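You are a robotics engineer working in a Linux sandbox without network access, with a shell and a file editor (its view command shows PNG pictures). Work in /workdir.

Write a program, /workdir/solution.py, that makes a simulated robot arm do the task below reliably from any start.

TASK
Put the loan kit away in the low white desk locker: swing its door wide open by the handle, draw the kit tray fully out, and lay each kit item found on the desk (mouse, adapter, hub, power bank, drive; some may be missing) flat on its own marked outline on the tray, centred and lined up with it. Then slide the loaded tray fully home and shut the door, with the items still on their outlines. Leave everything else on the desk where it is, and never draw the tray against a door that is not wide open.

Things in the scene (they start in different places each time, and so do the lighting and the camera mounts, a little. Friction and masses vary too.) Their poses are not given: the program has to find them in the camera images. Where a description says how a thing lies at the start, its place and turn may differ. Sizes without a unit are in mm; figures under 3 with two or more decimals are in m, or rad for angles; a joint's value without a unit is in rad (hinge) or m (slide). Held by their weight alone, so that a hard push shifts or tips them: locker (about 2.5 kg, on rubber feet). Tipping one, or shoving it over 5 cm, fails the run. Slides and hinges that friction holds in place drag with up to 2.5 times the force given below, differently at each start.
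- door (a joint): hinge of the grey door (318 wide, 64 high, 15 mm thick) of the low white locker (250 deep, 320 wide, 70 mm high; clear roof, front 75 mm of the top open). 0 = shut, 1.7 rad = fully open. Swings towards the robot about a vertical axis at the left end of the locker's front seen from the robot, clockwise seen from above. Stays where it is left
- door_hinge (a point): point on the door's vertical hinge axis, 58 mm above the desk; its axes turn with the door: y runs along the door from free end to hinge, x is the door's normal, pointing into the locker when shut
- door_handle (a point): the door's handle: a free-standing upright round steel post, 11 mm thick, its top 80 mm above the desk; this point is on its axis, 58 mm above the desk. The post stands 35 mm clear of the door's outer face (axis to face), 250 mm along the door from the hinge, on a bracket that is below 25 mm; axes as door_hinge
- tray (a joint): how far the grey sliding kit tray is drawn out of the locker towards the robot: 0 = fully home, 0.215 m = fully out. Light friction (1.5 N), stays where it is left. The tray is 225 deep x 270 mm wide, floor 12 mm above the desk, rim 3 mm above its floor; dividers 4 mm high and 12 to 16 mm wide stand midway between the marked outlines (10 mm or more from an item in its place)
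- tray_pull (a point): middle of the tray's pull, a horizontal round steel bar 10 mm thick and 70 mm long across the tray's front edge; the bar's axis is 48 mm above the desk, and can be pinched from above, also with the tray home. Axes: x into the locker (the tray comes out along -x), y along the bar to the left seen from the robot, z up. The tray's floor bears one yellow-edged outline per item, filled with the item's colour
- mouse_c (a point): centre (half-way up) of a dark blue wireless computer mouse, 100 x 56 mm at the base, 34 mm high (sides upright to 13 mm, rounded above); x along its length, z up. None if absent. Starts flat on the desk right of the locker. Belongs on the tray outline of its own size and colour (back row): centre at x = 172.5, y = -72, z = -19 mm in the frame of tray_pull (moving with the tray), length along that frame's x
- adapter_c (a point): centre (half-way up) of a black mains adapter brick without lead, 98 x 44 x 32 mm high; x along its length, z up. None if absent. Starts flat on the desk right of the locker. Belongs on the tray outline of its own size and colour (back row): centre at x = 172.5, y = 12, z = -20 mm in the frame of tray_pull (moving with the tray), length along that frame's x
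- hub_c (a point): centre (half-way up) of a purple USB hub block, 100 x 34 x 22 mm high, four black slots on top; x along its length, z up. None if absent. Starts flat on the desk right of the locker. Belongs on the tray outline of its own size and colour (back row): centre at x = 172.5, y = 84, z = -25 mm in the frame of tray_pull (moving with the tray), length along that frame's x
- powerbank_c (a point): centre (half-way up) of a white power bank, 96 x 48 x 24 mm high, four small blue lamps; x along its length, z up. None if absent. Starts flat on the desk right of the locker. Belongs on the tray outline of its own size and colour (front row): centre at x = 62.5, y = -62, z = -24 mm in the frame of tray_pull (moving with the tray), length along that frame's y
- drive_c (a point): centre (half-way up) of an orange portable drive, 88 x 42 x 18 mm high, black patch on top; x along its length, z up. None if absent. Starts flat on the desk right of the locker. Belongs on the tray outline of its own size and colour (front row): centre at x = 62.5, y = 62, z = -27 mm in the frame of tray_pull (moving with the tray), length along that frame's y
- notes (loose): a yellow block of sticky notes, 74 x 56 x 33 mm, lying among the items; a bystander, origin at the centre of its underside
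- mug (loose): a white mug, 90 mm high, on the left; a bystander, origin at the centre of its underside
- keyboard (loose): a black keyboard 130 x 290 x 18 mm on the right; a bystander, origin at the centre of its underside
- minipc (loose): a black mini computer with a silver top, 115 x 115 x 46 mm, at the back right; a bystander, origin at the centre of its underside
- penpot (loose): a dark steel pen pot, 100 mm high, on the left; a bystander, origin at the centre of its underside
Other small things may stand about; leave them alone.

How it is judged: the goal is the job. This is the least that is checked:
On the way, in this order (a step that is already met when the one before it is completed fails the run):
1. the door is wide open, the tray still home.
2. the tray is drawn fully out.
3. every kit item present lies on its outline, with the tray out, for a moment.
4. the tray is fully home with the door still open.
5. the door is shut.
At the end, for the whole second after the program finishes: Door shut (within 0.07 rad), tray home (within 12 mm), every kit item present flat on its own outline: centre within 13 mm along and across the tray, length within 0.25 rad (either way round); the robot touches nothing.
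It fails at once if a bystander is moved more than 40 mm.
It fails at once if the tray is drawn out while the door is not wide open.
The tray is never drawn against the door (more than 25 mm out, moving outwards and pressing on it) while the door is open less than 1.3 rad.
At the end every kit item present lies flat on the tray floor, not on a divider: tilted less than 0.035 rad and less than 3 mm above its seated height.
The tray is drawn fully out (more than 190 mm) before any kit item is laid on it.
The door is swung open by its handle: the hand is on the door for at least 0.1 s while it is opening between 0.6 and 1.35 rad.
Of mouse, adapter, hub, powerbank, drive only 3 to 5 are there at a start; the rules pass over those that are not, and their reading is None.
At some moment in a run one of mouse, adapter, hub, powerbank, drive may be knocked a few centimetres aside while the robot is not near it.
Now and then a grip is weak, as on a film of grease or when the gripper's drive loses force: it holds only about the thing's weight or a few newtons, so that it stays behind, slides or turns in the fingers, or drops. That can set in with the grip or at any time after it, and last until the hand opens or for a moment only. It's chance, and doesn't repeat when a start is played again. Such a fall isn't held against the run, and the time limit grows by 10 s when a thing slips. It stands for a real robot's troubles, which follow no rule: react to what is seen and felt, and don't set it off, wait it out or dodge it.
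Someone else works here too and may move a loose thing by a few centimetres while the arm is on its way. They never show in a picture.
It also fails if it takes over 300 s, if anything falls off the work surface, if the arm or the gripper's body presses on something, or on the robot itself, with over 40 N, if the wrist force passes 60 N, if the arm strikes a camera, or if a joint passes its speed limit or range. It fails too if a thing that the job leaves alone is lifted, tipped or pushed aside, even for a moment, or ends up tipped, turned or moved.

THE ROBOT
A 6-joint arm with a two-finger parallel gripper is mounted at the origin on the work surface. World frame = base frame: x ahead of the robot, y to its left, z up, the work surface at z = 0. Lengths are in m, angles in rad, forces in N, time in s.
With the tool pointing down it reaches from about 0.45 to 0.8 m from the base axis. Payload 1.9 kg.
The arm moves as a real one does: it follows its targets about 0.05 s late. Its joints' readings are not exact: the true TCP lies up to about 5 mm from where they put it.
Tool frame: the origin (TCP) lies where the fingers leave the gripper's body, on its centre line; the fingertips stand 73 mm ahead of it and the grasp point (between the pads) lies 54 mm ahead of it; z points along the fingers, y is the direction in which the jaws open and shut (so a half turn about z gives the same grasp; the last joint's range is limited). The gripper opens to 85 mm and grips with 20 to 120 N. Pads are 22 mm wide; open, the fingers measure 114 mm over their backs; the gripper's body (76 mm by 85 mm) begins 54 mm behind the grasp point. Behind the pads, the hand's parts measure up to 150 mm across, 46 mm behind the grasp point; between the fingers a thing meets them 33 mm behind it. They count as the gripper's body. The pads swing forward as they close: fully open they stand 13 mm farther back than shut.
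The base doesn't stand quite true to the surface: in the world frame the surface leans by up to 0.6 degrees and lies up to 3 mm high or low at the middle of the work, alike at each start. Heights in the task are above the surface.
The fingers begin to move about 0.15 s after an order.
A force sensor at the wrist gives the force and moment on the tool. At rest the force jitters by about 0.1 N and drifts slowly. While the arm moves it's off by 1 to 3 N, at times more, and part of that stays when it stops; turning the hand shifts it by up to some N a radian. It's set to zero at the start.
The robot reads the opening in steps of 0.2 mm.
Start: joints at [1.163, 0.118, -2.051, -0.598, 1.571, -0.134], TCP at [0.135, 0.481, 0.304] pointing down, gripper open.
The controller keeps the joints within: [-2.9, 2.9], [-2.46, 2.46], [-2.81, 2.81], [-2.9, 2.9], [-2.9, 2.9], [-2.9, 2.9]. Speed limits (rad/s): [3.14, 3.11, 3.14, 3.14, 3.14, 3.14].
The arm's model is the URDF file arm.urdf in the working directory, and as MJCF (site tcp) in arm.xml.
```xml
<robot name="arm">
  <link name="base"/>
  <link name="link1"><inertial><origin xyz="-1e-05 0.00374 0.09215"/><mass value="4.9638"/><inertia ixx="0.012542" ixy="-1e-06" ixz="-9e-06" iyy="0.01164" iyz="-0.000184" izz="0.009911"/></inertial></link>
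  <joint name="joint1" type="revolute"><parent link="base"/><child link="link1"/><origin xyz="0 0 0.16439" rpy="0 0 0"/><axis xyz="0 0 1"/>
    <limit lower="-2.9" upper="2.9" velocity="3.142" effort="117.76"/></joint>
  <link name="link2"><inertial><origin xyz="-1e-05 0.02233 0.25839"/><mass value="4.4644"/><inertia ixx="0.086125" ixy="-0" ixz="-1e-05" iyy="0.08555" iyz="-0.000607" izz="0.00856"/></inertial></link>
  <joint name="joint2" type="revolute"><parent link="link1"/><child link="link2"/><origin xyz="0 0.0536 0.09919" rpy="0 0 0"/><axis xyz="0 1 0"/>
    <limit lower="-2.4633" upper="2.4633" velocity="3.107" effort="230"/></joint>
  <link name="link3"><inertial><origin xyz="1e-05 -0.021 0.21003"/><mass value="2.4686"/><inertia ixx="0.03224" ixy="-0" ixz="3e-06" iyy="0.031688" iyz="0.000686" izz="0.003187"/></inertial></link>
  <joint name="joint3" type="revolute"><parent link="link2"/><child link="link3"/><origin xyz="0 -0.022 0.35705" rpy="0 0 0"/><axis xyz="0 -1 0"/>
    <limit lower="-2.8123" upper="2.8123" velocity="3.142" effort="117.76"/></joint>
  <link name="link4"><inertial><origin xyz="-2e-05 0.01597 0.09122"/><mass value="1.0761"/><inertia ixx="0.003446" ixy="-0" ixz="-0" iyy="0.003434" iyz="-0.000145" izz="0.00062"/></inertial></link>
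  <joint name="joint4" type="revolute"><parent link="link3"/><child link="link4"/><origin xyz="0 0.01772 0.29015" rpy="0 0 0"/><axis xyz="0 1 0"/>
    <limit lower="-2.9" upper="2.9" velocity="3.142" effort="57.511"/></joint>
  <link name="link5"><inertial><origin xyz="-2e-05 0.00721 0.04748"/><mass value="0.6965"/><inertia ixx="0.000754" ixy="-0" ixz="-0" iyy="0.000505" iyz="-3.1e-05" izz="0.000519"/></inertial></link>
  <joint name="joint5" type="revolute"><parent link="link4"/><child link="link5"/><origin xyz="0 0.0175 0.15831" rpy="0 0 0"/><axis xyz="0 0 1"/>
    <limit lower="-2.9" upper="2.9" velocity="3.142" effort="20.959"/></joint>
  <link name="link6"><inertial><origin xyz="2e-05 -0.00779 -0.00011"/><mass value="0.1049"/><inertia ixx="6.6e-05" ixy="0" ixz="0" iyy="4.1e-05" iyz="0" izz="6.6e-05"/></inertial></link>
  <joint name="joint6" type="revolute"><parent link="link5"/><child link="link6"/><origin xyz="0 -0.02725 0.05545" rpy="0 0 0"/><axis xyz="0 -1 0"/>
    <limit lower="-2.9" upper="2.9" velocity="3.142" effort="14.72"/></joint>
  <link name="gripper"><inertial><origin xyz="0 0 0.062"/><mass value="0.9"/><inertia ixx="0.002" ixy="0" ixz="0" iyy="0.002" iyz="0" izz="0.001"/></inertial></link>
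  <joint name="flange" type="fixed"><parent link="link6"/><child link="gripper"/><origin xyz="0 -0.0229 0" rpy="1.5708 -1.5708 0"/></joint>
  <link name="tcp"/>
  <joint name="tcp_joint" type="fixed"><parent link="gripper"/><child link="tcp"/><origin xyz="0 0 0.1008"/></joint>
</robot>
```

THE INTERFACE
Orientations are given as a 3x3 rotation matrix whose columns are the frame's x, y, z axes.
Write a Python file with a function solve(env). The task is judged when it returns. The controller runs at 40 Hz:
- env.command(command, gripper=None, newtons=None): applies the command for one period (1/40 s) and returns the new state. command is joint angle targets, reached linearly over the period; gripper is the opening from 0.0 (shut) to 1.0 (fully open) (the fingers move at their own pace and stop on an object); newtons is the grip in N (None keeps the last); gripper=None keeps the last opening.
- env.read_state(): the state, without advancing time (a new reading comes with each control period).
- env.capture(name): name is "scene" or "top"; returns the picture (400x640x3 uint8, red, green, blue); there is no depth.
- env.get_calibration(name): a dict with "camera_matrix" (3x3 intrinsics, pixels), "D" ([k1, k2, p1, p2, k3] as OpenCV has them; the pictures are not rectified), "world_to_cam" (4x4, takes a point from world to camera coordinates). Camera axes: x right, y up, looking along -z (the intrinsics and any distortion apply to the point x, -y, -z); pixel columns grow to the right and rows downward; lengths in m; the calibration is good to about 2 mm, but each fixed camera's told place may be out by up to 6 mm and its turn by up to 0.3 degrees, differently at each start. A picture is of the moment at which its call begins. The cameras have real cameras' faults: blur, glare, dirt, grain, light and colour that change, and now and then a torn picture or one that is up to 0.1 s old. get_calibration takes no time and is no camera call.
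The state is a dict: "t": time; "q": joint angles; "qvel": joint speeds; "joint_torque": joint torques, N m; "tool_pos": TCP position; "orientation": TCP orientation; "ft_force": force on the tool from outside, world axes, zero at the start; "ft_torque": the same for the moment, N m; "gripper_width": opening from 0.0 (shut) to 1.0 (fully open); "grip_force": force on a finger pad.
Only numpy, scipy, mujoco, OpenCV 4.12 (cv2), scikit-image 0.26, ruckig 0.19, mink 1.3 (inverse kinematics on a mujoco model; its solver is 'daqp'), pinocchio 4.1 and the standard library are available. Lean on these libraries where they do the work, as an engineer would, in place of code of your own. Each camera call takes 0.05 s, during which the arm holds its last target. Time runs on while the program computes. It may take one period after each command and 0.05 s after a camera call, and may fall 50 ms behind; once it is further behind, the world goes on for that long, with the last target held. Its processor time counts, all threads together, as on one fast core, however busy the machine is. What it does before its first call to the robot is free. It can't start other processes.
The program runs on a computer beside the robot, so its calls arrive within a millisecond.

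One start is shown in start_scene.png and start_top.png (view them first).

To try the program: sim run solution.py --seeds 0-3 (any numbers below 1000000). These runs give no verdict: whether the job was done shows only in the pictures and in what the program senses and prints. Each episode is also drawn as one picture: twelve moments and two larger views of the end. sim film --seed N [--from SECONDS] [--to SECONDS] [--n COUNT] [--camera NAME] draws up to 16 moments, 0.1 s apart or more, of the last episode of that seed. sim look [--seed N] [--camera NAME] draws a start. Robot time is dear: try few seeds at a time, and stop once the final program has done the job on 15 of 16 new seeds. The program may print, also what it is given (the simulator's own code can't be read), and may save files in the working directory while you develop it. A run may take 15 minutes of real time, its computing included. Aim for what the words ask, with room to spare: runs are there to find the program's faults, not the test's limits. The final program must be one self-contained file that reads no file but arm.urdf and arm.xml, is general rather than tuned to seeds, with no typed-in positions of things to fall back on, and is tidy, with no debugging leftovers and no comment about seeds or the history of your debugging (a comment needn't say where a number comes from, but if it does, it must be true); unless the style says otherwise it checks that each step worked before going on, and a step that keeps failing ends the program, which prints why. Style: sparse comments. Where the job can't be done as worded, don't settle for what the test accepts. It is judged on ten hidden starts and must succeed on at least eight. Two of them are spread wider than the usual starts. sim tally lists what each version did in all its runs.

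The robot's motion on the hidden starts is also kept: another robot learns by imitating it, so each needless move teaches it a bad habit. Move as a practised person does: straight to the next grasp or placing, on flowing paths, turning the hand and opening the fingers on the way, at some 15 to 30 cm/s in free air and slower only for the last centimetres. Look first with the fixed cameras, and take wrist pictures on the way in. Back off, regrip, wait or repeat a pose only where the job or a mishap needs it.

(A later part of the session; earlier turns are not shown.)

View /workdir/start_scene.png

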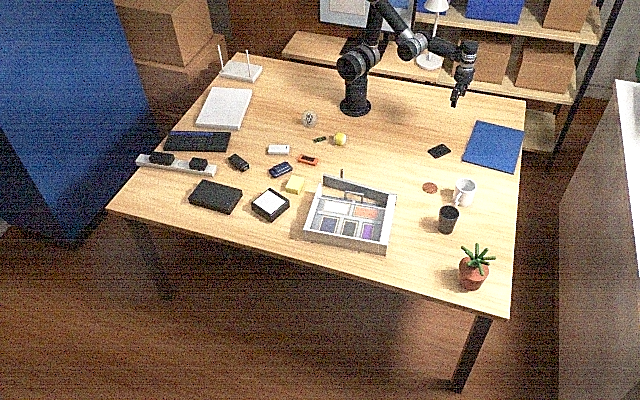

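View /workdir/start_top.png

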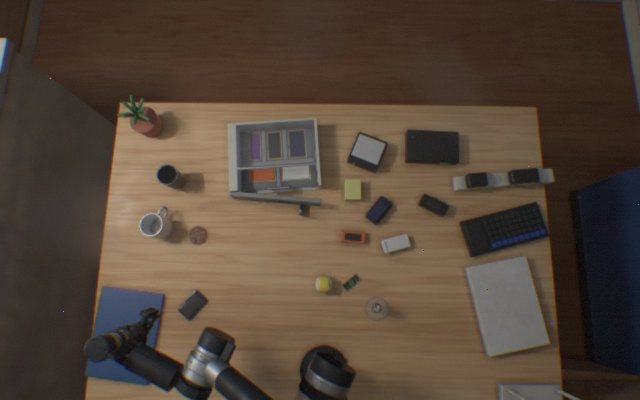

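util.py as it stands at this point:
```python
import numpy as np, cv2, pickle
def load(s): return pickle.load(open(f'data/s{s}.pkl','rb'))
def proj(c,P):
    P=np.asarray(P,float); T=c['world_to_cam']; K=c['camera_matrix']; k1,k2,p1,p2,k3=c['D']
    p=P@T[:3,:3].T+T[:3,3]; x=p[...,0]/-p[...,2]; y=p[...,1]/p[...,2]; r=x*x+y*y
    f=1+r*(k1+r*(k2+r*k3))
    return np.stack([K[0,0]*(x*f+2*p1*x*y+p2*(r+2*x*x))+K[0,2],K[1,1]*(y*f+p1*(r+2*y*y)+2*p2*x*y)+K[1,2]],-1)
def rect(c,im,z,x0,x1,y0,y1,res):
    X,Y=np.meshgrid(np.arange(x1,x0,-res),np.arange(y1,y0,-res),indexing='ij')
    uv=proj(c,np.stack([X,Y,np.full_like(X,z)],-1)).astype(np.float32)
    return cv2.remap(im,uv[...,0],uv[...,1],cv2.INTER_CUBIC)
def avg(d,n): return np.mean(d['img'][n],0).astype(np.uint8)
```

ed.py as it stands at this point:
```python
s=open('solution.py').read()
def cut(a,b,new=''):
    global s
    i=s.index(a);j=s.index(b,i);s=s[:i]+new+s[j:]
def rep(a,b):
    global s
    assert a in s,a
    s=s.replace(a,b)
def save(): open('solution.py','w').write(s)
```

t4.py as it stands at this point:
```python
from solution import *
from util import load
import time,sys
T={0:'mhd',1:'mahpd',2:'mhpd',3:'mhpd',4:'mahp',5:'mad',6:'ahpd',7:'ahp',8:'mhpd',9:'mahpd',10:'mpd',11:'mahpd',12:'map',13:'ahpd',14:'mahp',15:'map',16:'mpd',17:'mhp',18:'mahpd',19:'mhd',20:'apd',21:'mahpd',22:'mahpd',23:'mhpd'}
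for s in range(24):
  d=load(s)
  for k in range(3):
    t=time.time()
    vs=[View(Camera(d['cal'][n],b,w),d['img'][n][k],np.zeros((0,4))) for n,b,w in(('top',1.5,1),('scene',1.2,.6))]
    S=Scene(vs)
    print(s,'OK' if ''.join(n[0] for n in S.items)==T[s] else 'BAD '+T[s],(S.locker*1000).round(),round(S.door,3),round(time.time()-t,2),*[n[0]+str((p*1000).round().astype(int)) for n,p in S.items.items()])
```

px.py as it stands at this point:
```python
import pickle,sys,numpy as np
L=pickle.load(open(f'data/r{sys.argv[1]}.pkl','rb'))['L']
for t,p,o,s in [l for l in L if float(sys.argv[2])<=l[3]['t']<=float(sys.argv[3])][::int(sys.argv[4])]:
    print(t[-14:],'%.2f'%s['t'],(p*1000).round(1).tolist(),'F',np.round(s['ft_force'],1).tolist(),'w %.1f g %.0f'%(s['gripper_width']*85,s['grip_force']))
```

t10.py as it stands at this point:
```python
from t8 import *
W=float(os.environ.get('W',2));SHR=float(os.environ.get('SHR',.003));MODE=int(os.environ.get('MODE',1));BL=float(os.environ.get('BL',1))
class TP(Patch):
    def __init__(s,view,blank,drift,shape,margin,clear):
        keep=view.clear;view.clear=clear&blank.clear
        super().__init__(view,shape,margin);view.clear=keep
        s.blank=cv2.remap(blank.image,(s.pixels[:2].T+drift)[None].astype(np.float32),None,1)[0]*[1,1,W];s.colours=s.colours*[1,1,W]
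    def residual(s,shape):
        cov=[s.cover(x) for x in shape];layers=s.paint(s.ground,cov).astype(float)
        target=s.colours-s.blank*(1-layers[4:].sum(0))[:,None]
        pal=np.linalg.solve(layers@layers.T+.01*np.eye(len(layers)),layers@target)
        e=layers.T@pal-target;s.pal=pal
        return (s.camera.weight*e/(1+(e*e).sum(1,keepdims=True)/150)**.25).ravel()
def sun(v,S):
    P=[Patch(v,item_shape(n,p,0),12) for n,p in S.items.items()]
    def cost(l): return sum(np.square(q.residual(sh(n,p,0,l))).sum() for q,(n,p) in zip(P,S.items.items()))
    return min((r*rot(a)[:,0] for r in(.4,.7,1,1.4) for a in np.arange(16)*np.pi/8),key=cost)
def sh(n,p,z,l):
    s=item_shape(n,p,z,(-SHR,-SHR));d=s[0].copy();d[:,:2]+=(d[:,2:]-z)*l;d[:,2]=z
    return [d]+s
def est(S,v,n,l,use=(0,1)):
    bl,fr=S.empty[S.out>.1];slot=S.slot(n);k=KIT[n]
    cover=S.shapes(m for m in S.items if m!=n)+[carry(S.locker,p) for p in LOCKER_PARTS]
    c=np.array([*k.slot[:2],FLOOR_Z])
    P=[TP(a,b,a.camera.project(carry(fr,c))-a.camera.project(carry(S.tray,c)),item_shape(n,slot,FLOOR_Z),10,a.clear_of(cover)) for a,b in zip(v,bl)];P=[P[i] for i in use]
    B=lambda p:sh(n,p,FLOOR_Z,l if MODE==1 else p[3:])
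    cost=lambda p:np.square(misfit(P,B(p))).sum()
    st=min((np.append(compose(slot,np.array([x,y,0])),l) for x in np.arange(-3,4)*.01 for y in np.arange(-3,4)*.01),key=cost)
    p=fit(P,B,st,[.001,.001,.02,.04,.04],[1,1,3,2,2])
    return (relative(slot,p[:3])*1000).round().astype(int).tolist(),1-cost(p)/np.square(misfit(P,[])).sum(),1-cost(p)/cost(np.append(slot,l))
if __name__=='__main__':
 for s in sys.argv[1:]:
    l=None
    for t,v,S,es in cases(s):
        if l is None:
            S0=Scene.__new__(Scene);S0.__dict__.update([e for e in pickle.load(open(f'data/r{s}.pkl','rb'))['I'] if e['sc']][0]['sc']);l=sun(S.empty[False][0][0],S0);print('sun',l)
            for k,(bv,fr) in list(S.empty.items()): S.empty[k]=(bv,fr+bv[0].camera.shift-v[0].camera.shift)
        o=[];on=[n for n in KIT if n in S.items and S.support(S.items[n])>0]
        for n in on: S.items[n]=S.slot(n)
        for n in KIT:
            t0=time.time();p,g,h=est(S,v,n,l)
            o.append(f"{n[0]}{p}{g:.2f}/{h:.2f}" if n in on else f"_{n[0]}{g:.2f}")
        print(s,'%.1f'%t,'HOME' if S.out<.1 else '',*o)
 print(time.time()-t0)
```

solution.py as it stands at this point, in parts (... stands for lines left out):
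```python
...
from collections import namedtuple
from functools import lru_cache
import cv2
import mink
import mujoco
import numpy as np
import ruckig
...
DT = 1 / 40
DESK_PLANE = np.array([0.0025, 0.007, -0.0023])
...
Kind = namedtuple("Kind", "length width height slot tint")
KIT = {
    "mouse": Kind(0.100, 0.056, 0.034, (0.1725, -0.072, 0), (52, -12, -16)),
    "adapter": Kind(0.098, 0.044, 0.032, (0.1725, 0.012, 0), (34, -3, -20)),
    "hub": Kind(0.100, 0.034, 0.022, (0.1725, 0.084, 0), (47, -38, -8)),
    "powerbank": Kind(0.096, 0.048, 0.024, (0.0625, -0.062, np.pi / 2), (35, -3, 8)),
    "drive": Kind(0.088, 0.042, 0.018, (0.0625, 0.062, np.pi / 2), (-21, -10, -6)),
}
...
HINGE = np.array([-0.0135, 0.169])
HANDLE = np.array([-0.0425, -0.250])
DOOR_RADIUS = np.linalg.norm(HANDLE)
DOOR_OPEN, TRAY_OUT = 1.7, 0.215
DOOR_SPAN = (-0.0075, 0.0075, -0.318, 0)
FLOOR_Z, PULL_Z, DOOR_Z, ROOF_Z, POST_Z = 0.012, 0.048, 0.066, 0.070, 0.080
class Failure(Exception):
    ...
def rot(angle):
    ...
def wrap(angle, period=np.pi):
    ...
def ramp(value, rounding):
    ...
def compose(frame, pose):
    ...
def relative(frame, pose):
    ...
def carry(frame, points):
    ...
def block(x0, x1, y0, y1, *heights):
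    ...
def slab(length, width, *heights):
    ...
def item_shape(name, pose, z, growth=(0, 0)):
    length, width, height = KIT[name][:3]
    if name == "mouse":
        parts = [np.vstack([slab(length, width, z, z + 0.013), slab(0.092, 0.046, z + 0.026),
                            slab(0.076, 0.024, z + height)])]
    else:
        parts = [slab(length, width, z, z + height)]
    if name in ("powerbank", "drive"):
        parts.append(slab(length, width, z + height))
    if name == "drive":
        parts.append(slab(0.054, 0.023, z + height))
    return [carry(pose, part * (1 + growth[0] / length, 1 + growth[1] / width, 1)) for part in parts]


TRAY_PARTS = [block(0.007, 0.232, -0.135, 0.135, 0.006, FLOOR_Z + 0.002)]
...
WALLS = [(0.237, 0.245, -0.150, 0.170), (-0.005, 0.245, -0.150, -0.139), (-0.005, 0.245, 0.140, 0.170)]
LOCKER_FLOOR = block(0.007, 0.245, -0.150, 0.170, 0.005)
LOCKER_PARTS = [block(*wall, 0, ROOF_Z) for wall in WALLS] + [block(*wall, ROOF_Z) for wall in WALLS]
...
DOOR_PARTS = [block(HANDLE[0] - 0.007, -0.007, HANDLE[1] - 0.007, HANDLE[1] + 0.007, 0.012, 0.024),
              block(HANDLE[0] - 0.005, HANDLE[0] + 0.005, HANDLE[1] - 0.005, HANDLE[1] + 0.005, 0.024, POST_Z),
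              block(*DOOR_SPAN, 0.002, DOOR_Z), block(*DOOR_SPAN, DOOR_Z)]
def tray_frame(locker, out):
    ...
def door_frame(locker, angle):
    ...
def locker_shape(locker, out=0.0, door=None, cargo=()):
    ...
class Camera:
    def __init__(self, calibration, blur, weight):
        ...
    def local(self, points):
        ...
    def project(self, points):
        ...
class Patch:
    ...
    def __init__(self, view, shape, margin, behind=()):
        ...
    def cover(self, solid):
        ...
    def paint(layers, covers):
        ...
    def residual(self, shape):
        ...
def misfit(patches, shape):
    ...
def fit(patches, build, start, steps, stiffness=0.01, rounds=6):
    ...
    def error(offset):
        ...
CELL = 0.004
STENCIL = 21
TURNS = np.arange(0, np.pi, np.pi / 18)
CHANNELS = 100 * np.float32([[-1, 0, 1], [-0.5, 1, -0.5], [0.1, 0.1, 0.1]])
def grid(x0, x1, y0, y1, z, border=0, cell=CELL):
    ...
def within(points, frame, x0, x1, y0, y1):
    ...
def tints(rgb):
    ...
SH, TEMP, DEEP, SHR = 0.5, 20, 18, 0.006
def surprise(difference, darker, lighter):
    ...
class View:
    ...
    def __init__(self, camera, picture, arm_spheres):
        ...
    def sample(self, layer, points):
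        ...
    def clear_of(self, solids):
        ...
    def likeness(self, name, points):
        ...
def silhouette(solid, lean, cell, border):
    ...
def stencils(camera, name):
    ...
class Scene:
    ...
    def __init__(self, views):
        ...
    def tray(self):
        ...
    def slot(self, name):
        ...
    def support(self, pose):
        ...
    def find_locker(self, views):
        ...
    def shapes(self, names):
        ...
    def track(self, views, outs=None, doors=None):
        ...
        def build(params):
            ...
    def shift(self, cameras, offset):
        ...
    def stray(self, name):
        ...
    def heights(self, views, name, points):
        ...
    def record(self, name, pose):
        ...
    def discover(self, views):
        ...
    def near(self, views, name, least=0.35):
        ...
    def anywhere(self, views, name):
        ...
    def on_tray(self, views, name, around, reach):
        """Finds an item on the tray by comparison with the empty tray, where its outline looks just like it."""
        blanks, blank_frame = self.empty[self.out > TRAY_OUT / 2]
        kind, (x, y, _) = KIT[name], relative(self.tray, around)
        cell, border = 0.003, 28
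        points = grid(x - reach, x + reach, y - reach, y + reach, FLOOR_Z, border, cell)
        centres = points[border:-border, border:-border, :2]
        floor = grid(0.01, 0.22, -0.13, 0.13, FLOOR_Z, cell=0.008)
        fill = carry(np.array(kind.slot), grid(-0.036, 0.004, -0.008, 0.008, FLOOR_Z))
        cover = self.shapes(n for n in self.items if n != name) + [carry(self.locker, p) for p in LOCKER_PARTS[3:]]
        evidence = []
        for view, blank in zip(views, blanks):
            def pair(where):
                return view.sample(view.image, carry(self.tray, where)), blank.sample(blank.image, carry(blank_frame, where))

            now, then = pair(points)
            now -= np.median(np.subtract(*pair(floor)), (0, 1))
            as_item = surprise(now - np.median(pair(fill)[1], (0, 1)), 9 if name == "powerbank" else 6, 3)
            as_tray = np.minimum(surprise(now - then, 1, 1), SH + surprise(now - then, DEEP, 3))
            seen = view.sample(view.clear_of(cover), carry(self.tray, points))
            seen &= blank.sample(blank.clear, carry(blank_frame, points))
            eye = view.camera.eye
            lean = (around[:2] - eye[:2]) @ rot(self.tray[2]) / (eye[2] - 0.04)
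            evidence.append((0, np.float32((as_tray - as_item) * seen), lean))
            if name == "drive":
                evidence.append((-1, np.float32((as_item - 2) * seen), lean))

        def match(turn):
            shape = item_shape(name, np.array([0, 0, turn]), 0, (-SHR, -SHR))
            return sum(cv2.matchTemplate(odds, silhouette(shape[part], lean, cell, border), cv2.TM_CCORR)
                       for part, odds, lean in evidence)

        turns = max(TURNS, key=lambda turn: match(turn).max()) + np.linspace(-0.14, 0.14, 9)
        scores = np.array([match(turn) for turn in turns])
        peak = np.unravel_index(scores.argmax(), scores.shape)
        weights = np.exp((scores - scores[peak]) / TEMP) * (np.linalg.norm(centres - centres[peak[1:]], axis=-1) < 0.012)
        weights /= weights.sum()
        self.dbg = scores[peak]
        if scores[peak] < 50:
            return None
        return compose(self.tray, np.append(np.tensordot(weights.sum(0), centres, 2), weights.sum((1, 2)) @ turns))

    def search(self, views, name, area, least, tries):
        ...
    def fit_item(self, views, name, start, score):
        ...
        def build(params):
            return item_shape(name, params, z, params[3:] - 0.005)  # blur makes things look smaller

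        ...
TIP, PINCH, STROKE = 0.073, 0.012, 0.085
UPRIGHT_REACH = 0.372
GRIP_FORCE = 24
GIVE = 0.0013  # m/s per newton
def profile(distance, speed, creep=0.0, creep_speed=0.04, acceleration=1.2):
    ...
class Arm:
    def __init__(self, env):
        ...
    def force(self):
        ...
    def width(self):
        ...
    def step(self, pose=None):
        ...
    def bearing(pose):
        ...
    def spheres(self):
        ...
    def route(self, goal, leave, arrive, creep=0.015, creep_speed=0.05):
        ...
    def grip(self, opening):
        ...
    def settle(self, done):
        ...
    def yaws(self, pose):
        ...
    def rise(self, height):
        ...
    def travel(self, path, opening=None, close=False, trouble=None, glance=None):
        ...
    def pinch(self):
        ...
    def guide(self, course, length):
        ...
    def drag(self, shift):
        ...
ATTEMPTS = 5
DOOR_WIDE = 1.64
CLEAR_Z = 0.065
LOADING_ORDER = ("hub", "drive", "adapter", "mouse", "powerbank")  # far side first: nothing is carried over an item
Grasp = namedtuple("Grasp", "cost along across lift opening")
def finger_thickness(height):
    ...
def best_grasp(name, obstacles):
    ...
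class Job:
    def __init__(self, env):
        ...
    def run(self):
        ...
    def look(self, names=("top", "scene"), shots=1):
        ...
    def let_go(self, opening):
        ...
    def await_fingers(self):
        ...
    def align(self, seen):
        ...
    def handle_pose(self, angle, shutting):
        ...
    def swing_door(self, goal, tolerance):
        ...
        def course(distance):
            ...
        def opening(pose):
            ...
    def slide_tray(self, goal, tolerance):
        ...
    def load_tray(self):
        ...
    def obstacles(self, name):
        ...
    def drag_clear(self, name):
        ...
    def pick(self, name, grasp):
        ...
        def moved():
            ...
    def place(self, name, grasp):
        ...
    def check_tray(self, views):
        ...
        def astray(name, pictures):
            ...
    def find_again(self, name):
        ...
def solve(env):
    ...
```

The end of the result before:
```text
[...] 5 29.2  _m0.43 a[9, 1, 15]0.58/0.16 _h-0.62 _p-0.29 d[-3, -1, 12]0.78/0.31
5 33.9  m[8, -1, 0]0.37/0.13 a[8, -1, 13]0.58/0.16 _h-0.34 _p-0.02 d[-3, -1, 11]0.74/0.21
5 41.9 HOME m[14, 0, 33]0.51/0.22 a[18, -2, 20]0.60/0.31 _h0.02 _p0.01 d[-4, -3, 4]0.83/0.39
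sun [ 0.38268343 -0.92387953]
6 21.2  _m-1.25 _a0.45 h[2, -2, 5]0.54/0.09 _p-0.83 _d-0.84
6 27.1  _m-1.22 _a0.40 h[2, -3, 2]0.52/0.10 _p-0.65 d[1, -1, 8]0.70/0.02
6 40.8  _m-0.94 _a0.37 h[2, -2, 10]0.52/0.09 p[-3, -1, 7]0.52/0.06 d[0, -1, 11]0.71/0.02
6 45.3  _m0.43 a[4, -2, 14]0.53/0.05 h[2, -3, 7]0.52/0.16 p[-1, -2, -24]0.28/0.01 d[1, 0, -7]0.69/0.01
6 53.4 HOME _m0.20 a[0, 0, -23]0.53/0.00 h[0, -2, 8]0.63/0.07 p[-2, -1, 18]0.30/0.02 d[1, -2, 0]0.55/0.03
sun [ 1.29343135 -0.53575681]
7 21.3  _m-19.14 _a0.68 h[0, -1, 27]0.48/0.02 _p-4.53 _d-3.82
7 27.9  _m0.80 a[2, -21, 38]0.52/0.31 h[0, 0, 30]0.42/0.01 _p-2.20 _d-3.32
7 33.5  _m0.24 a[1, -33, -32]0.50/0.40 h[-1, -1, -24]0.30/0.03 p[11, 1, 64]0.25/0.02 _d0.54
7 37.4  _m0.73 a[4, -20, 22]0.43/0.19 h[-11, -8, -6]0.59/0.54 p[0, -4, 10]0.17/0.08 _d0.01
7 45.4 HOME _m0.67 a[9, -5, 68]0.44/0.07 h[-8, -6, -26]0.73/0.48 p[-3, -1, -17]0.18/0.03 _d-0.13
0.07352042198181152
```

```bash
cd /workdir; cat > t11.py <<'E'
from t10 import *
from util import load
from scipy.optimize import minimize
C={n:[] for n in KIT}
for s in (1,4,7,9,10,12,14,15,18,19,21):
    d=load(s);vs=[View(Camera(d['cal'][n],b,w),np.median(d['img'][n],0),np.zeros((0,4))) for n,b,w in(('top',1.5,1),('scene',1.2,.6))]
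    S=Scene(vs);l=sun(vs[0],S);print(s,l.round(1),end='')
    for v in vs: v.image*=np.float32([1,1,2])
    for n,p in S.items.items():
        for v in vs: C[n].append([Patch(v,item_shape(n,p,0),5),p,l,v is vs[1]])
print()
for n,k in KIT.items():
  for cam in(0,1):
    def shp(p,g,l):
        a=np.vstack([slab(k.length-g[0],k.width-g[1],0,k.height*(.4 if n=='mouse' else .7)),slab(k.length-g[0]-g[2],k.width-g[1]-g[2],k.height)])
        parts=[a]+([slab(k.length-g[0],k.width-g[1],k.height)] if n in('powerbank','drive') else [])+([slab(.054,.023,k.height)] if n=='drive' else [])
        parts=[carry(p,x) for x in parts];d=parts[0].copy();d[:,:2]+=d[:,2:]*l;d[:,2]=0
        return [d]+parts
    g=np.array([.003,.003,.005,.0013]);cs=[c for c in C[n] if c[3]==cam]
    def f(g):
        for c in cs: c[0].camera.blur=g[3]*1000
        return np.concatenate([c[0].residual(shp(c[1],g,c[2])) for c in cs])
    for it in range(8):
        f(g)
        for c in cs: c[1]=fit([c[0]],lambda p:shp(p,g,c[2]),c[1],[.001,.001,.03])
        H=np.array([.001,.001,.002,.0001]);r=f(g);J=np.array([f(g+h)-r for h in np.diag(H)]);g=g-H*np.linalg.solve(J@J.T+np.eye(4)*50,J@r)
    print(n,cam,(g*1000).round(1))
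E
python3 t11.py
```

```text
1 [-1.3 -0.5]4 [-0.  -1.4]7 [ 1.3 -0.5]9 [-0.5 -1.3]10 [-0.  -1.4]12 [-1. -1.]14 [-0.5 -1.3]15 [-0.7 -0.7]18 [-0.5 -1.3]19 [-0. -1.]21 [-0. -1.]
mouse 0 [ 7.4  6.9 31.6  1.7]
mouse 1 [18.  12.9 26.3  1.7]
adapter 0 [5.3 5.2 8.1 1.8]
adapter 1 [5.8 3.8 7.4 1.1]
hub 0 [2.3 1.1 5.5 1.4]
hub 1 [7.6 6.  9.1 1.6]
powerbank 0 [2.1 1.  7.1 1.3]
powerbank 1 [3.8 2.6 8.8 1.3]
drive 0 [10.8  8.4  8.1  2.1]
drive 1 [ 3.3  3.  15.   0.9]
```

```bash
cd /workdir; python3 - <<'E'
from ed import *
cut('    if name == "mouse":\n        parts',"    if name in (\"powerbank\"",'''    tiers = [(0, 0.013), (0.014, 0.026), (0.034, height)] if name == "mouse" else [(0, 0.7 * height), (0.009, height)]
    parts = [np.vstack([slab(length - inset, width - inset, z + level) for inset, level in [(0, 0)] + tiers])]
''')
rep("params[3:] - 0.005","params[3:] - 0.004")
save()
t=open('t10.py').read()
t=t.replace("def __init__(s,view,blank,drift,shape,margin,clear):","def __init__(s,view,blank,drift,shape,margin,clear,shades,fill):")
t=t.replace("super().__init__(view,shape,margin);view.clear=keep","super().__init__(view,shape,margin);view.clear=keep;s.shade=np.max([0*s.pixels[0]]+[s.cover(x) for x in shades],0);s.fill=np.median(blank.sample(blank.image,fill),(0,1))*[1,1,W]")
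t=t.replace("cov=[s.cover(x) for x in shape];","cov=[s.cover(x) for x in shape] or [s.shade];cov[0]=np.maximum(cov[0],s.shade);")
t=t.replace("        pal=np","""        k=min(len(layers)-4,1);layers=np.hstack([layers,PW*np.eye(len(layers))[:,4:4+k]]);target=np.vstack([target]+[PW*s.fill]*k)
        pal=np""")
t=t.replace("        return (s.camera.weight*e/(1+(e*e).sum(1,keepdims=True)/150)**.25).ravel()","        n=len(s.colours);e[:n]/=(1+(e*e)[:n].sum(1,keepdims=True)/150)**.25\n        return s.camera.weight*e.ravel()")
t=t.replace("W=float","PW=float(os.environ.get('PW',8));W=float",1)
t=t.replace("for p in LOCKER_PARTS]","for p in LOCKER_PARTS[3:]]").replace("a.clear_of(cover))","a.clear_of(cover+[carry(S.locker,LOCKER_PARTS[0])]*(a is v[1])),[sh(m,q,S.support(q),l)[0] for m,q in S.items.items() if m!=n],carry(compose(fr,np.array(k.slot)),grid(-.036,.004,-.008,.008,FLOOR_Z)))")
t=t.replace("        o=[];on=","        if S.out>.1 and es[0]['tag'].endswith(('pick','pick/check_tray')) and t<27: continue\n        o=[];on=")
open('t10.py','w').write(t)
E
export OPENBLAS_NUM_THREADS=1; python3 t10.py 1 2 3 4 5 6 7; python3 t4.py | grep BAD
```

```text
sun [-1.29343135 -0.53575681]
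1 29.0  _m-19.80 _a-8.93 h[6, 5, -26]0.67/0.49 _p-10.48 d[0, 0, 6]0.73/0.00
1 36.1  _m-18.64 a[-1, 6, -16]0.56/0.31 h[7, 5, -25]0.64/0.49 _p-4.68 d[0, -1, 17]0.68/0.01
1 43.1  m[7, 4, -37]0.24/0.18 a[-1, 6, -9]0.54/0.31 h[7, 5, -24]0.63/0.49 _p-2.12 d[1, -1, 18]0.68/0.02
1 55.6  m[6, 4, -11]0.16/0.14 a[-1, 7, -3]0.51/0.28 h[-10, 30, 3]0.44/0.56 p[1, -5, -17]0.13/0.09 d[15, -6, -27]0.31/0.19
1 60.1  m[3, 5, -34]0.30/0.25 a[-4, 6, 26]0.50/0.25 h[5, 4, -14]0.54/0.32 p[3, -4, -12]0.31/0.17 d[0, -1, 16]0.68/0.01
1 48.1  m[6, 3, -31]0.21/0.17 a[-2, 6, -9]0.53/0.28 h[-7, 30, -7]0.81/0.80 p[1, -4, -1]0.37/0.15 d[-1, 0, -17]0.40/0.01
1 71.6 HOME m[11, 5, 1]0.38/0.13 a[-12, 5, -28]0.58/0.28 h[2, 3, -44]0.32/0.12 p[1, -8, 30]0.11/0.16 d[1, -3, -1]0.66/0.14
sun [-2.57175828e-16 -1.40000000e+00]
2 27.7  _m-1.74 _a-0.30 h[2, -1, -12]0.57/0.02 _p-1.03 d[0, 0, -11]0.66/0.00
2 33.9  m[-5, -2, 25]0.45/0.13 _a-0.43 h[2, 0, -10]0.56/0.02 _p-0.96 d[0, 0, -15]0.64/0.01
2 38.9  m[-5, -3, 17]0.43/0.13 _a-0.34 h[2, -1, -3]0.53/0.02 p[0, -1, 8]0.22/0.01 d[-2, 1, -33]0.61/0.05
2 47.8 HOME m[-3, -2, 38]0.43/0.06 _a-0.13 h[2, 0, 4]0.53/0.02 p[-2, -2, -1]0.22/0.02 d[-1, -2, -7]0.58/0.05
sun [-2.57175828e-16 -1.40000000e+00]
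3 27.8  _m-6.91 _a-0.58 h[0, -3, 3]0.60/0.15 _p-1.02 d[4, -1, -9]0.69/0.18
3 32.8  m[5, -4, 27]0.54/0.20 _a-0.51 h[0, -4, 7]0.60/0.17 _p0.51 d[4, -1, -8]0.68/0.16
3 37.2  m[6, -3, 21]0.53/0.21 _a-0.18 h[0, -3, 5]0.58/0.12 p[2, -3, -9]0.18/0.05 d[4, -1, -3]0.59/0.09
3 45.1 HOME m[10, -5, 38]0.61/0.41 _a0.13 h[3, -3, -3]0.57/0.15 p[-2, -3, 51]0.16/0.10 d[17, -3, 20]0.63/0.52
sun [-2.57175828e-16 -1.40000000e+00]
4 27.1  _m-3.39 a[8, 2, 33]0.66/0.27 h[8, -2, -3]0.72/0.34 _p-3.05 _d-12.23
4 31.9  m[4, -2, 39]0.56/0.12 a[8, 0, 28]0.70/0.27 h[7, -2, -11]0.71/0.31 _p-1.77 _d-5.86
4 38.9  m[4, -2, 33]0.57/0.14 a[8, 0, 34]0.71/0.31 h[8, -2, -7]0.72/0.34 _p-0.46 _d-5.12
4 42.5  m[4, -2, 30]0.55/0.13 a[8, 0, 18]0.69/0.29 h[8, -2, -10]0.70/0.33 p[-1, 0, 17]0.17/0.01 _d-2.29
4 51.1 HOME m[8, -3, 51]0.58/0.26 a[12, -5, 48]0.55/0.24 h[12, -3, -18]0.55/0.30 p[0, -2, -100]0.14/0.01 _d-0.46
sun [-0.53575681 -1.29343135]
5 29.2  _m-2.33 a[4, 1, 55]0.52/0.05 _h-3.07 _p-1.03 d[-3, -1, 24]0.72/0.22
5 33.9  m[5, 1, 32]0.42/0.09 a[4, -1, 68]0.62/0.08 _h-2.46 _p-0.57 d[-4, -1, 3]0.72/0.21
5 41.9 HOME m[4, 1, 64]0.41/0.06 a[3, -12, 4]0.61/0.12 _h-2.99 _p-0.14 d[-4, -3, 30]0.74/0.34
sun [ 0.53575681 -1.29343135]
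6 27.1  _m-1.32 _a-0.52 h[2, -2, 6]0.44/0.06 _p-1.13 d[1, -1, 6]0.61/0.02
6 40.8  _m-1.57 _a-1.52 h[3, -2, 15]0.44/0.06 p[-4, 1, -41]0.19/0.05 d[1, -1, 13]0.62/0.01
6 45.3  _m-1.03 a[6, -7, -46]0.50/0.07 h[3, -3, 10]0.48/0.13 p[1, -1, -52]0.11/0.01 d[0, 0, -31]0.63/0.02
6 53.4 HOME _m-0.14 a[1, 1, 3]0.41/0.01 h[1, -2, 4]0.54/0.05 p[-1, 3, -64]0.13/0.01 d[1, -3, -2]0.53/0.05
sun [-2.57175828e-16 -1.40000000e+00]
7 27.9  _m-1.22 a[4, -12, 8]0.66/0.19 h[2, 2, 0]0.63/0.11 _p-4.67 _d-10.07
7 33.5  _m-0.34 a[11, 4, -53]0.61/0.32 h[-1, 0, -25]0.26/0.01 p[2, -1, -13]0.23/0.02 _d0.53
7 37.4  _m-0.80 a[8, 3, 51]0.58/0.26 h[-8, -7, -13]0.70/0.49 p[2, -2, 18]0.09/0.04 _d-0.10
7 45.4 HOME _m-0.49 a[11, -16, -50]0.33/0.13 h[-8, -6, -42]0.61/0.35 p[-2, -2, 39]0.20/0.06 _d-0.35
0.07386636734008789
```

```bash
cd /workdir; for s in 2 3 4 6; do grep -e 'slide_tray track' -e 'pick track' -e 'tray shift' -e 'slide_tray travel' data/r$s.txt | head -5; done; python3 px.py 4 9.8 10.3 1;python3 px.py 4 11.75 12.1 1; python3 px.py 4 42.4 42.9 1; python3 px.py 4 31.8 32.7 2; python3 px.py 4 47.9 48.6 2
```

```text
9.54 /slide_tray travel done [556, 174, 36, -1507] dz 0.0 w 36.0
12.07 /slide_tray track [560, 175, 58] out 212.1 door 1.633
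12.07 /slide_tray shift [-8.1 -0.5]
15.39 /pick track [552, 175, 59] out 212.4 door 1.636
21.86 /pick track [552, 174, 60] out 212.4 door 1.636
9.88 /slide_tray travel done [522, 119, 36, -1435] dz 0.0 w 36.0
12.36 /slide_tray track [523, 119, 135] out 212.2 door 1.634
12.36 /slide_tray shift [-2.4 -0.3]
14.88 /pick track [520, 119, 134] out 211.9 door 1.632
21.35 /pick track [521, 119, 135] out 211.3 door 1.634
9.94 /slide_tray travel done [614, 33, 36, -1495] dz 0.0 w 36.0
12.23 /slide_tray track [618, 34, 71] out 214.5 door 1.622
12.23 /slide_tray shift [4.2 0.3]
15.33 /pick track [622, 34, 71] out 214.5 door 1.620
21.86 /pick track [622, 34, 70] out 214.6 door 1.620
9.68 /slide_tray travel done [624, 98, 36, -1448] dz 0.0 w 36.0
12.15 /slide_tray track [624, 99, 118] out 211.7 door 1.643
12.15 /slide_tray shift [-2.  -0.2]
15.18 /pick track [623, 99, 117] out 212.4 door 1.643
21.34 /pick track [623, 99, 117] out 212.2 door 1.644
de_tray/travel 9.82 [613.6, 32.9, 37.9, -1495.0] F [1.0, 0.3, 0.1] w 36.0 g 0
de_tray/travel 9.84 [613.6, 32.9, 36.9, -1495.0] F [1.0, 0.4, 0.4] w 36.0 g 0
de_tray/travel 9.87 [613.6, 32.9, 36.3, -1495.0] F [0.3, 0.2, 0.3] w 36.0 g 0
de_tray/travel 9.89 [613.6, 32.9, 36.0, -1495.0] F [-0.0, -0.0, 0.3] w 36.0 g 0
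de_tray/travel 9.92 [613.6, 32.9, 36.0, -1495.0] F [0.8, 0.2, -0.2] w 36.0 g 0
de_tray/travel 9.94 [613.6, 32.9, 36.0, -1495.0] F [1.1, 0.6, -0.3] w 36.0 g 0
ide_tray/pinch 9.97 [613.6, 32.9, 36.0, -1495.0] F [0.7, 0.3, -0.4] w 36.0 g 0
ide_tray/pinch 9.99 [613.6, 32.9, 36.0, -1495.0] F [0.8, 0.8, 0.1] w 36.0 g 0
ide_tray/pinch 10.02 [613.6, 32.9, 36.0, -1495.0] F [1.0, 0.7, -0.1] w 33.5 g 0
ide_tray/pinch 10.04 [613.6, 32.9, 36.0, -1495.0] F [0.6, 0.7, -0.3] w 30.0 g 0
ide_tray/pinch 10.07 [613.6, 32.9, 36.0, -1495.0] F [0.9, 0.7, -0.2] w 26.5 g 0
ide_tray/pinch 10.09 [613.6, 32.9, 36.0, -1495.0] F [2.9, 1.3, 0.5] w 22.8 g 1
ide_tray/pinch 10.12 [613.6, 32.9, 36.0, -1495.0] F [4.8, 1.8, 1.0] w 19.0 g 2
ide_tray/pinch 10.14 [613.7, 32.9, 36.0, -1495.0] F [5.1, 1.6, 1.8] w 15.3 g 2
ide_tray/pinch 10.17 [613.9, 32.9, 36.0, -1495.0] F [4.6, 1.4, 2.1] w 11.6 g 2
ide_tray/pinch 10.19 [614.0, 32.9, 36.0, -1495.0] F [-3.0, 1.2, 7.3] w 8.7 g 27
ide_tray/pinch 10.22 [613.9, 32.9, 36.0, -1495.0] F [-0.2, 1.3, 6.3] w 8.7 g 26
ide_tray/guide 10.24 [613.9, 32.9, 36.2, -1495.0] F [-0.1, 1.4, 6.1] w 8.7 g 26
ide_tray/guide 10.27 [613.9, 33.0, 36.4, -1495.0] F [-0.1, 1.3, 6.1] w 8.7 g 26
ide_tray/guide 10.29 [613.8, 33.0, 36.6, -1495.0] F [-0.2, 1.3, 6.2] w 8.7 g 26
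ide_tray/guide 11.77 [411.0, 16.7, 34.7, -1495.0] F [4.8, 1.2, -0.2] w 8.7 g 26
ide_tray/guide 11.79 [410.5, 16.7, 34.7, -1495.0] F [4.9, 0.9, 1.4] w 8.7 g 26
ide_tray/guide 11.82 [410.0, 16.7, 34.7, -1495.0] F [4.8, 0.5, 2.1] w 8.7 g 26
ide_tray/guide 11.84 [409.5, 16.6, 34.8, -1495.0] F [4.4, -0.0, 2.5] w 8.7 g 26
ide_tray/guide 11.87 [409.0, 16.6, 34.9, -1495.0] F [4.3, -0.2, 2.7] w 8.7 g 26
ide_tray/guide 11.89 [408.5, 16.5, 35.0, -1495.0] F [3.7, -0.2, 3.2] w 8.7 g 26
ide_tray/guide 11.92 [408.0, 16.4, 35.1, -1495.0] F [4.0, -0.2, 2.9] w 8.7 g 26
ide_tray/guide 11.94 [407.5, 16.4, 35.1, -1495.0] F [4.4, -0.4, 3.2] w 8.7 g 26
ide_tray/guide 11.97 [407.1, 16.3, 35.2, -1495.0] F [4.5, -0.1, 3.0] w 8.7 g 26
ide_tray/guide 11.99 [406.6, 16.2, 35.3, -1495.0] F [12.8, 0.7, -1.2] w 8.7 g 26
ide_tray/guide 12.02 [408.0, 16.3, 35.3, -1495.0] F [10.1, 1.7, 1.6] w 8.7 g 26
/slide_tray 12.04 [408.0, 16.3, 35.3, -1495.0] F [9.6, 1.0, 1.2] w 8.7 g 26
de_tray/travel 42.40 [408.6, 19.1, 37.1, 1642.5] F [0.2, 0.4, 0.2] w 27.9 g 0
de_tray/travel 42.42 [408.6, 19.1, 36.4, 1642.5] F [0.2, 0.2, -0.5] w 27.9 g 0
de_tray/travel 42.45 [408.6, 19.1, 36.1, 1642.5] F [0.3, 0.3, -0.3] w 27.9 g 0
de_tray/travel 42.48 [408.6, 19.1, 36.0, 1642.5] F [0.5, 0.6, -0.5] w 27.9 g 0
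de_tray/travel 42.50 [408.6, 19.1, 36.0, 1642.5] F [-0.3, 0.2, -0.4] w 27.9 g 0
ide_tray/pinch 42.74 [408.6, 19.1, 36.0, 1642.5] F [-0.5, -0.3, 1.2] w 8.7 g 26
ide_tray/pinch 42.77 [408.6, 19.1, 36.0, 1642.5] F [-0.1, -0.3, 0.6] w 8.7 g 25
ide_tray/pinch 42.79 [408.6, 19.1, 36.0, 1642.5] F [0.4, -0.4, 0.4] w 8.7 g 25
ide_tray/guide 42.82 [408.6, 19.1, 36.0, 1642.5] F [0.5, -0.3, 0.1] w 8.7 g 25
ide_tray/guide 42.84 [408.6, 19.1, 36.0, 1642.5] F [0.7, -0.2, -0.9] w 8.7 g 25
ide_tray/guide 42.87 [408.7, 19.1, 36.0, 1642.5] F [0.7, -0.3, -2.3] w 8.7 g 25
ide_tray/guide 42.89 [409.0, 19.1, 35.9, 1642.5] F [-0.2, -0.2, -3.3] w 8.7 g 25
/pick/travel 31.80 [410.2, -186.3, 17.1, 1216.6] F [-0.5, 0.2, -0.7] w 70.8 g 0
/pick/travel 31.85 [410.2, -186.3, 16.1, 1216.6] F [0.5, -0.0, -0.1] w 70.8 g 0
/pick/travel 31.90 [410.2, -186.3, 16.0, 1216.6] F [-0.1, 0.1, -1.6] w 70.8 g 0
/place/travel 32.16 [410.2, -186.3, 16.0, 1216.6] F [-0.3, 0.2, -1.5] w 47.0 g 25
/place/travel 32.21 [410.2, -186.3, 16.8, 1216.6] F [0.0, 0.0, -1.8] w 47.0 g 25
/place/travel 32.26 [410.2, -186.3, 19.9, 1216.6] F [0.1, -0.2, -2.1] w 47.0 g 25
/place/travel 32.31 [410.2, -186.3, 25.9, 1216.6] F [0.4, -0.2, -3.6] w 46.8 g 25
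/place/travel 32.36 [410.2, -186.3, 34.9, 1216.6] F [1.0, 0.1, -2.6] w 46.8 g 25
/place/travel 32.41 [410.2, -186.3, 46.3, 1216.6] F [0.8, 0.3, -3.2] w 46.2 g 25
/place/travel 32.46 [410.4, -186.1, 58.7, 1217.4] F [0.1, 0.3, -3.8] w 44.3 g 25
/place/travel 32.51 [411.2, -184.6, 70.8, 1222.9] F [-2.0, -0.0, -0.8] w 39.5 g 0
/place/travel 32.56 [412.9, -181.7, 78.9, 1233.3] F [-2.6, -1.7, 0.4] w 31.9 g 0
/place/travel 32.61 [414.3, -179.2, 83.2, 1242.2] F [-2.1, -1.0, 2.8] w 23.8 g 0
/place/travel 32.66 [414.9, -178.2, 84.6, 1246.0] F [0.7, 0.1, 2.2] w 15.9 g 0
ing_door/pinch 47.92 [346.0, 238.3, 50.0, -1549.5] F [1.0, 1.2, -0.2] w 44.9 g 0
ing_door/pinch 47.97 [346.0, 238.3, 50.0, -1549.5] F [1.1, 0.8, 0.0] w 42.6 g 0
ing_door/pinch 48.02 [346.0, 238.3, 50.0, -1549.5] F [1.0, 1.0, -0.0] w 35.4 g 0
ing_door/pinch 48.07 [345.9, 238.3, 50.0, -1549.5] F [1.0, 0.9, -0.0] w 28.2 g 0
ing_door/pinch 48.12 [345.9, 238.3, 50.0, -1549.5] F [1.0, 1.0, 0.2] w 20.5 g 0
ing_door/pinch 48.17 [345.9, 238.3, 50.0, -1549.5] F [-23.3, 4.2, 8.0] w 13.2 g 11
ing_door/pinch 48.22 [345.1, 238.3, 50.0, -1549.5] F [7.5, -0.9, -0.9] w 9.9 g 26
ing_door/guide 48.27 [345.3, 238.3, 50.0, -1549.5] F [2.2, 1.0, -2.1] w 9.9 g 26
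ing_door/guide 48.32 [345.4, 238.2, 49.8, -1549.0] F [2.3, 1.0, -2.2] w 9.9 g 26
ing_door/guide 48.37 [345.3, 237.3, 49.7, -1545.5] F [2.4, 1.3, -2.5] w 9.9 g 26
ing_door/guide 48.42 [345.1, 235.1, 49.5, -1536.6] F [2.6, 2.4, -4.6] w 9.9 g 26
ing_door/guide 48.47 [344.7, 231.3, 49.1, -1521.9] F [2.5, 2.1, -8.1] w 9.9 g 26
ing_door/guide 48.52 [344.2, 226.1, 48.6, -1501.2] F [1.6, 1.7, -8.7] w 9.9 g 26
ing_door/guide 48.57 [343.6, 219.4, 48.1, -1474.5] F [-1.9, 2.5, -4.5] w 9.9 g 26
```

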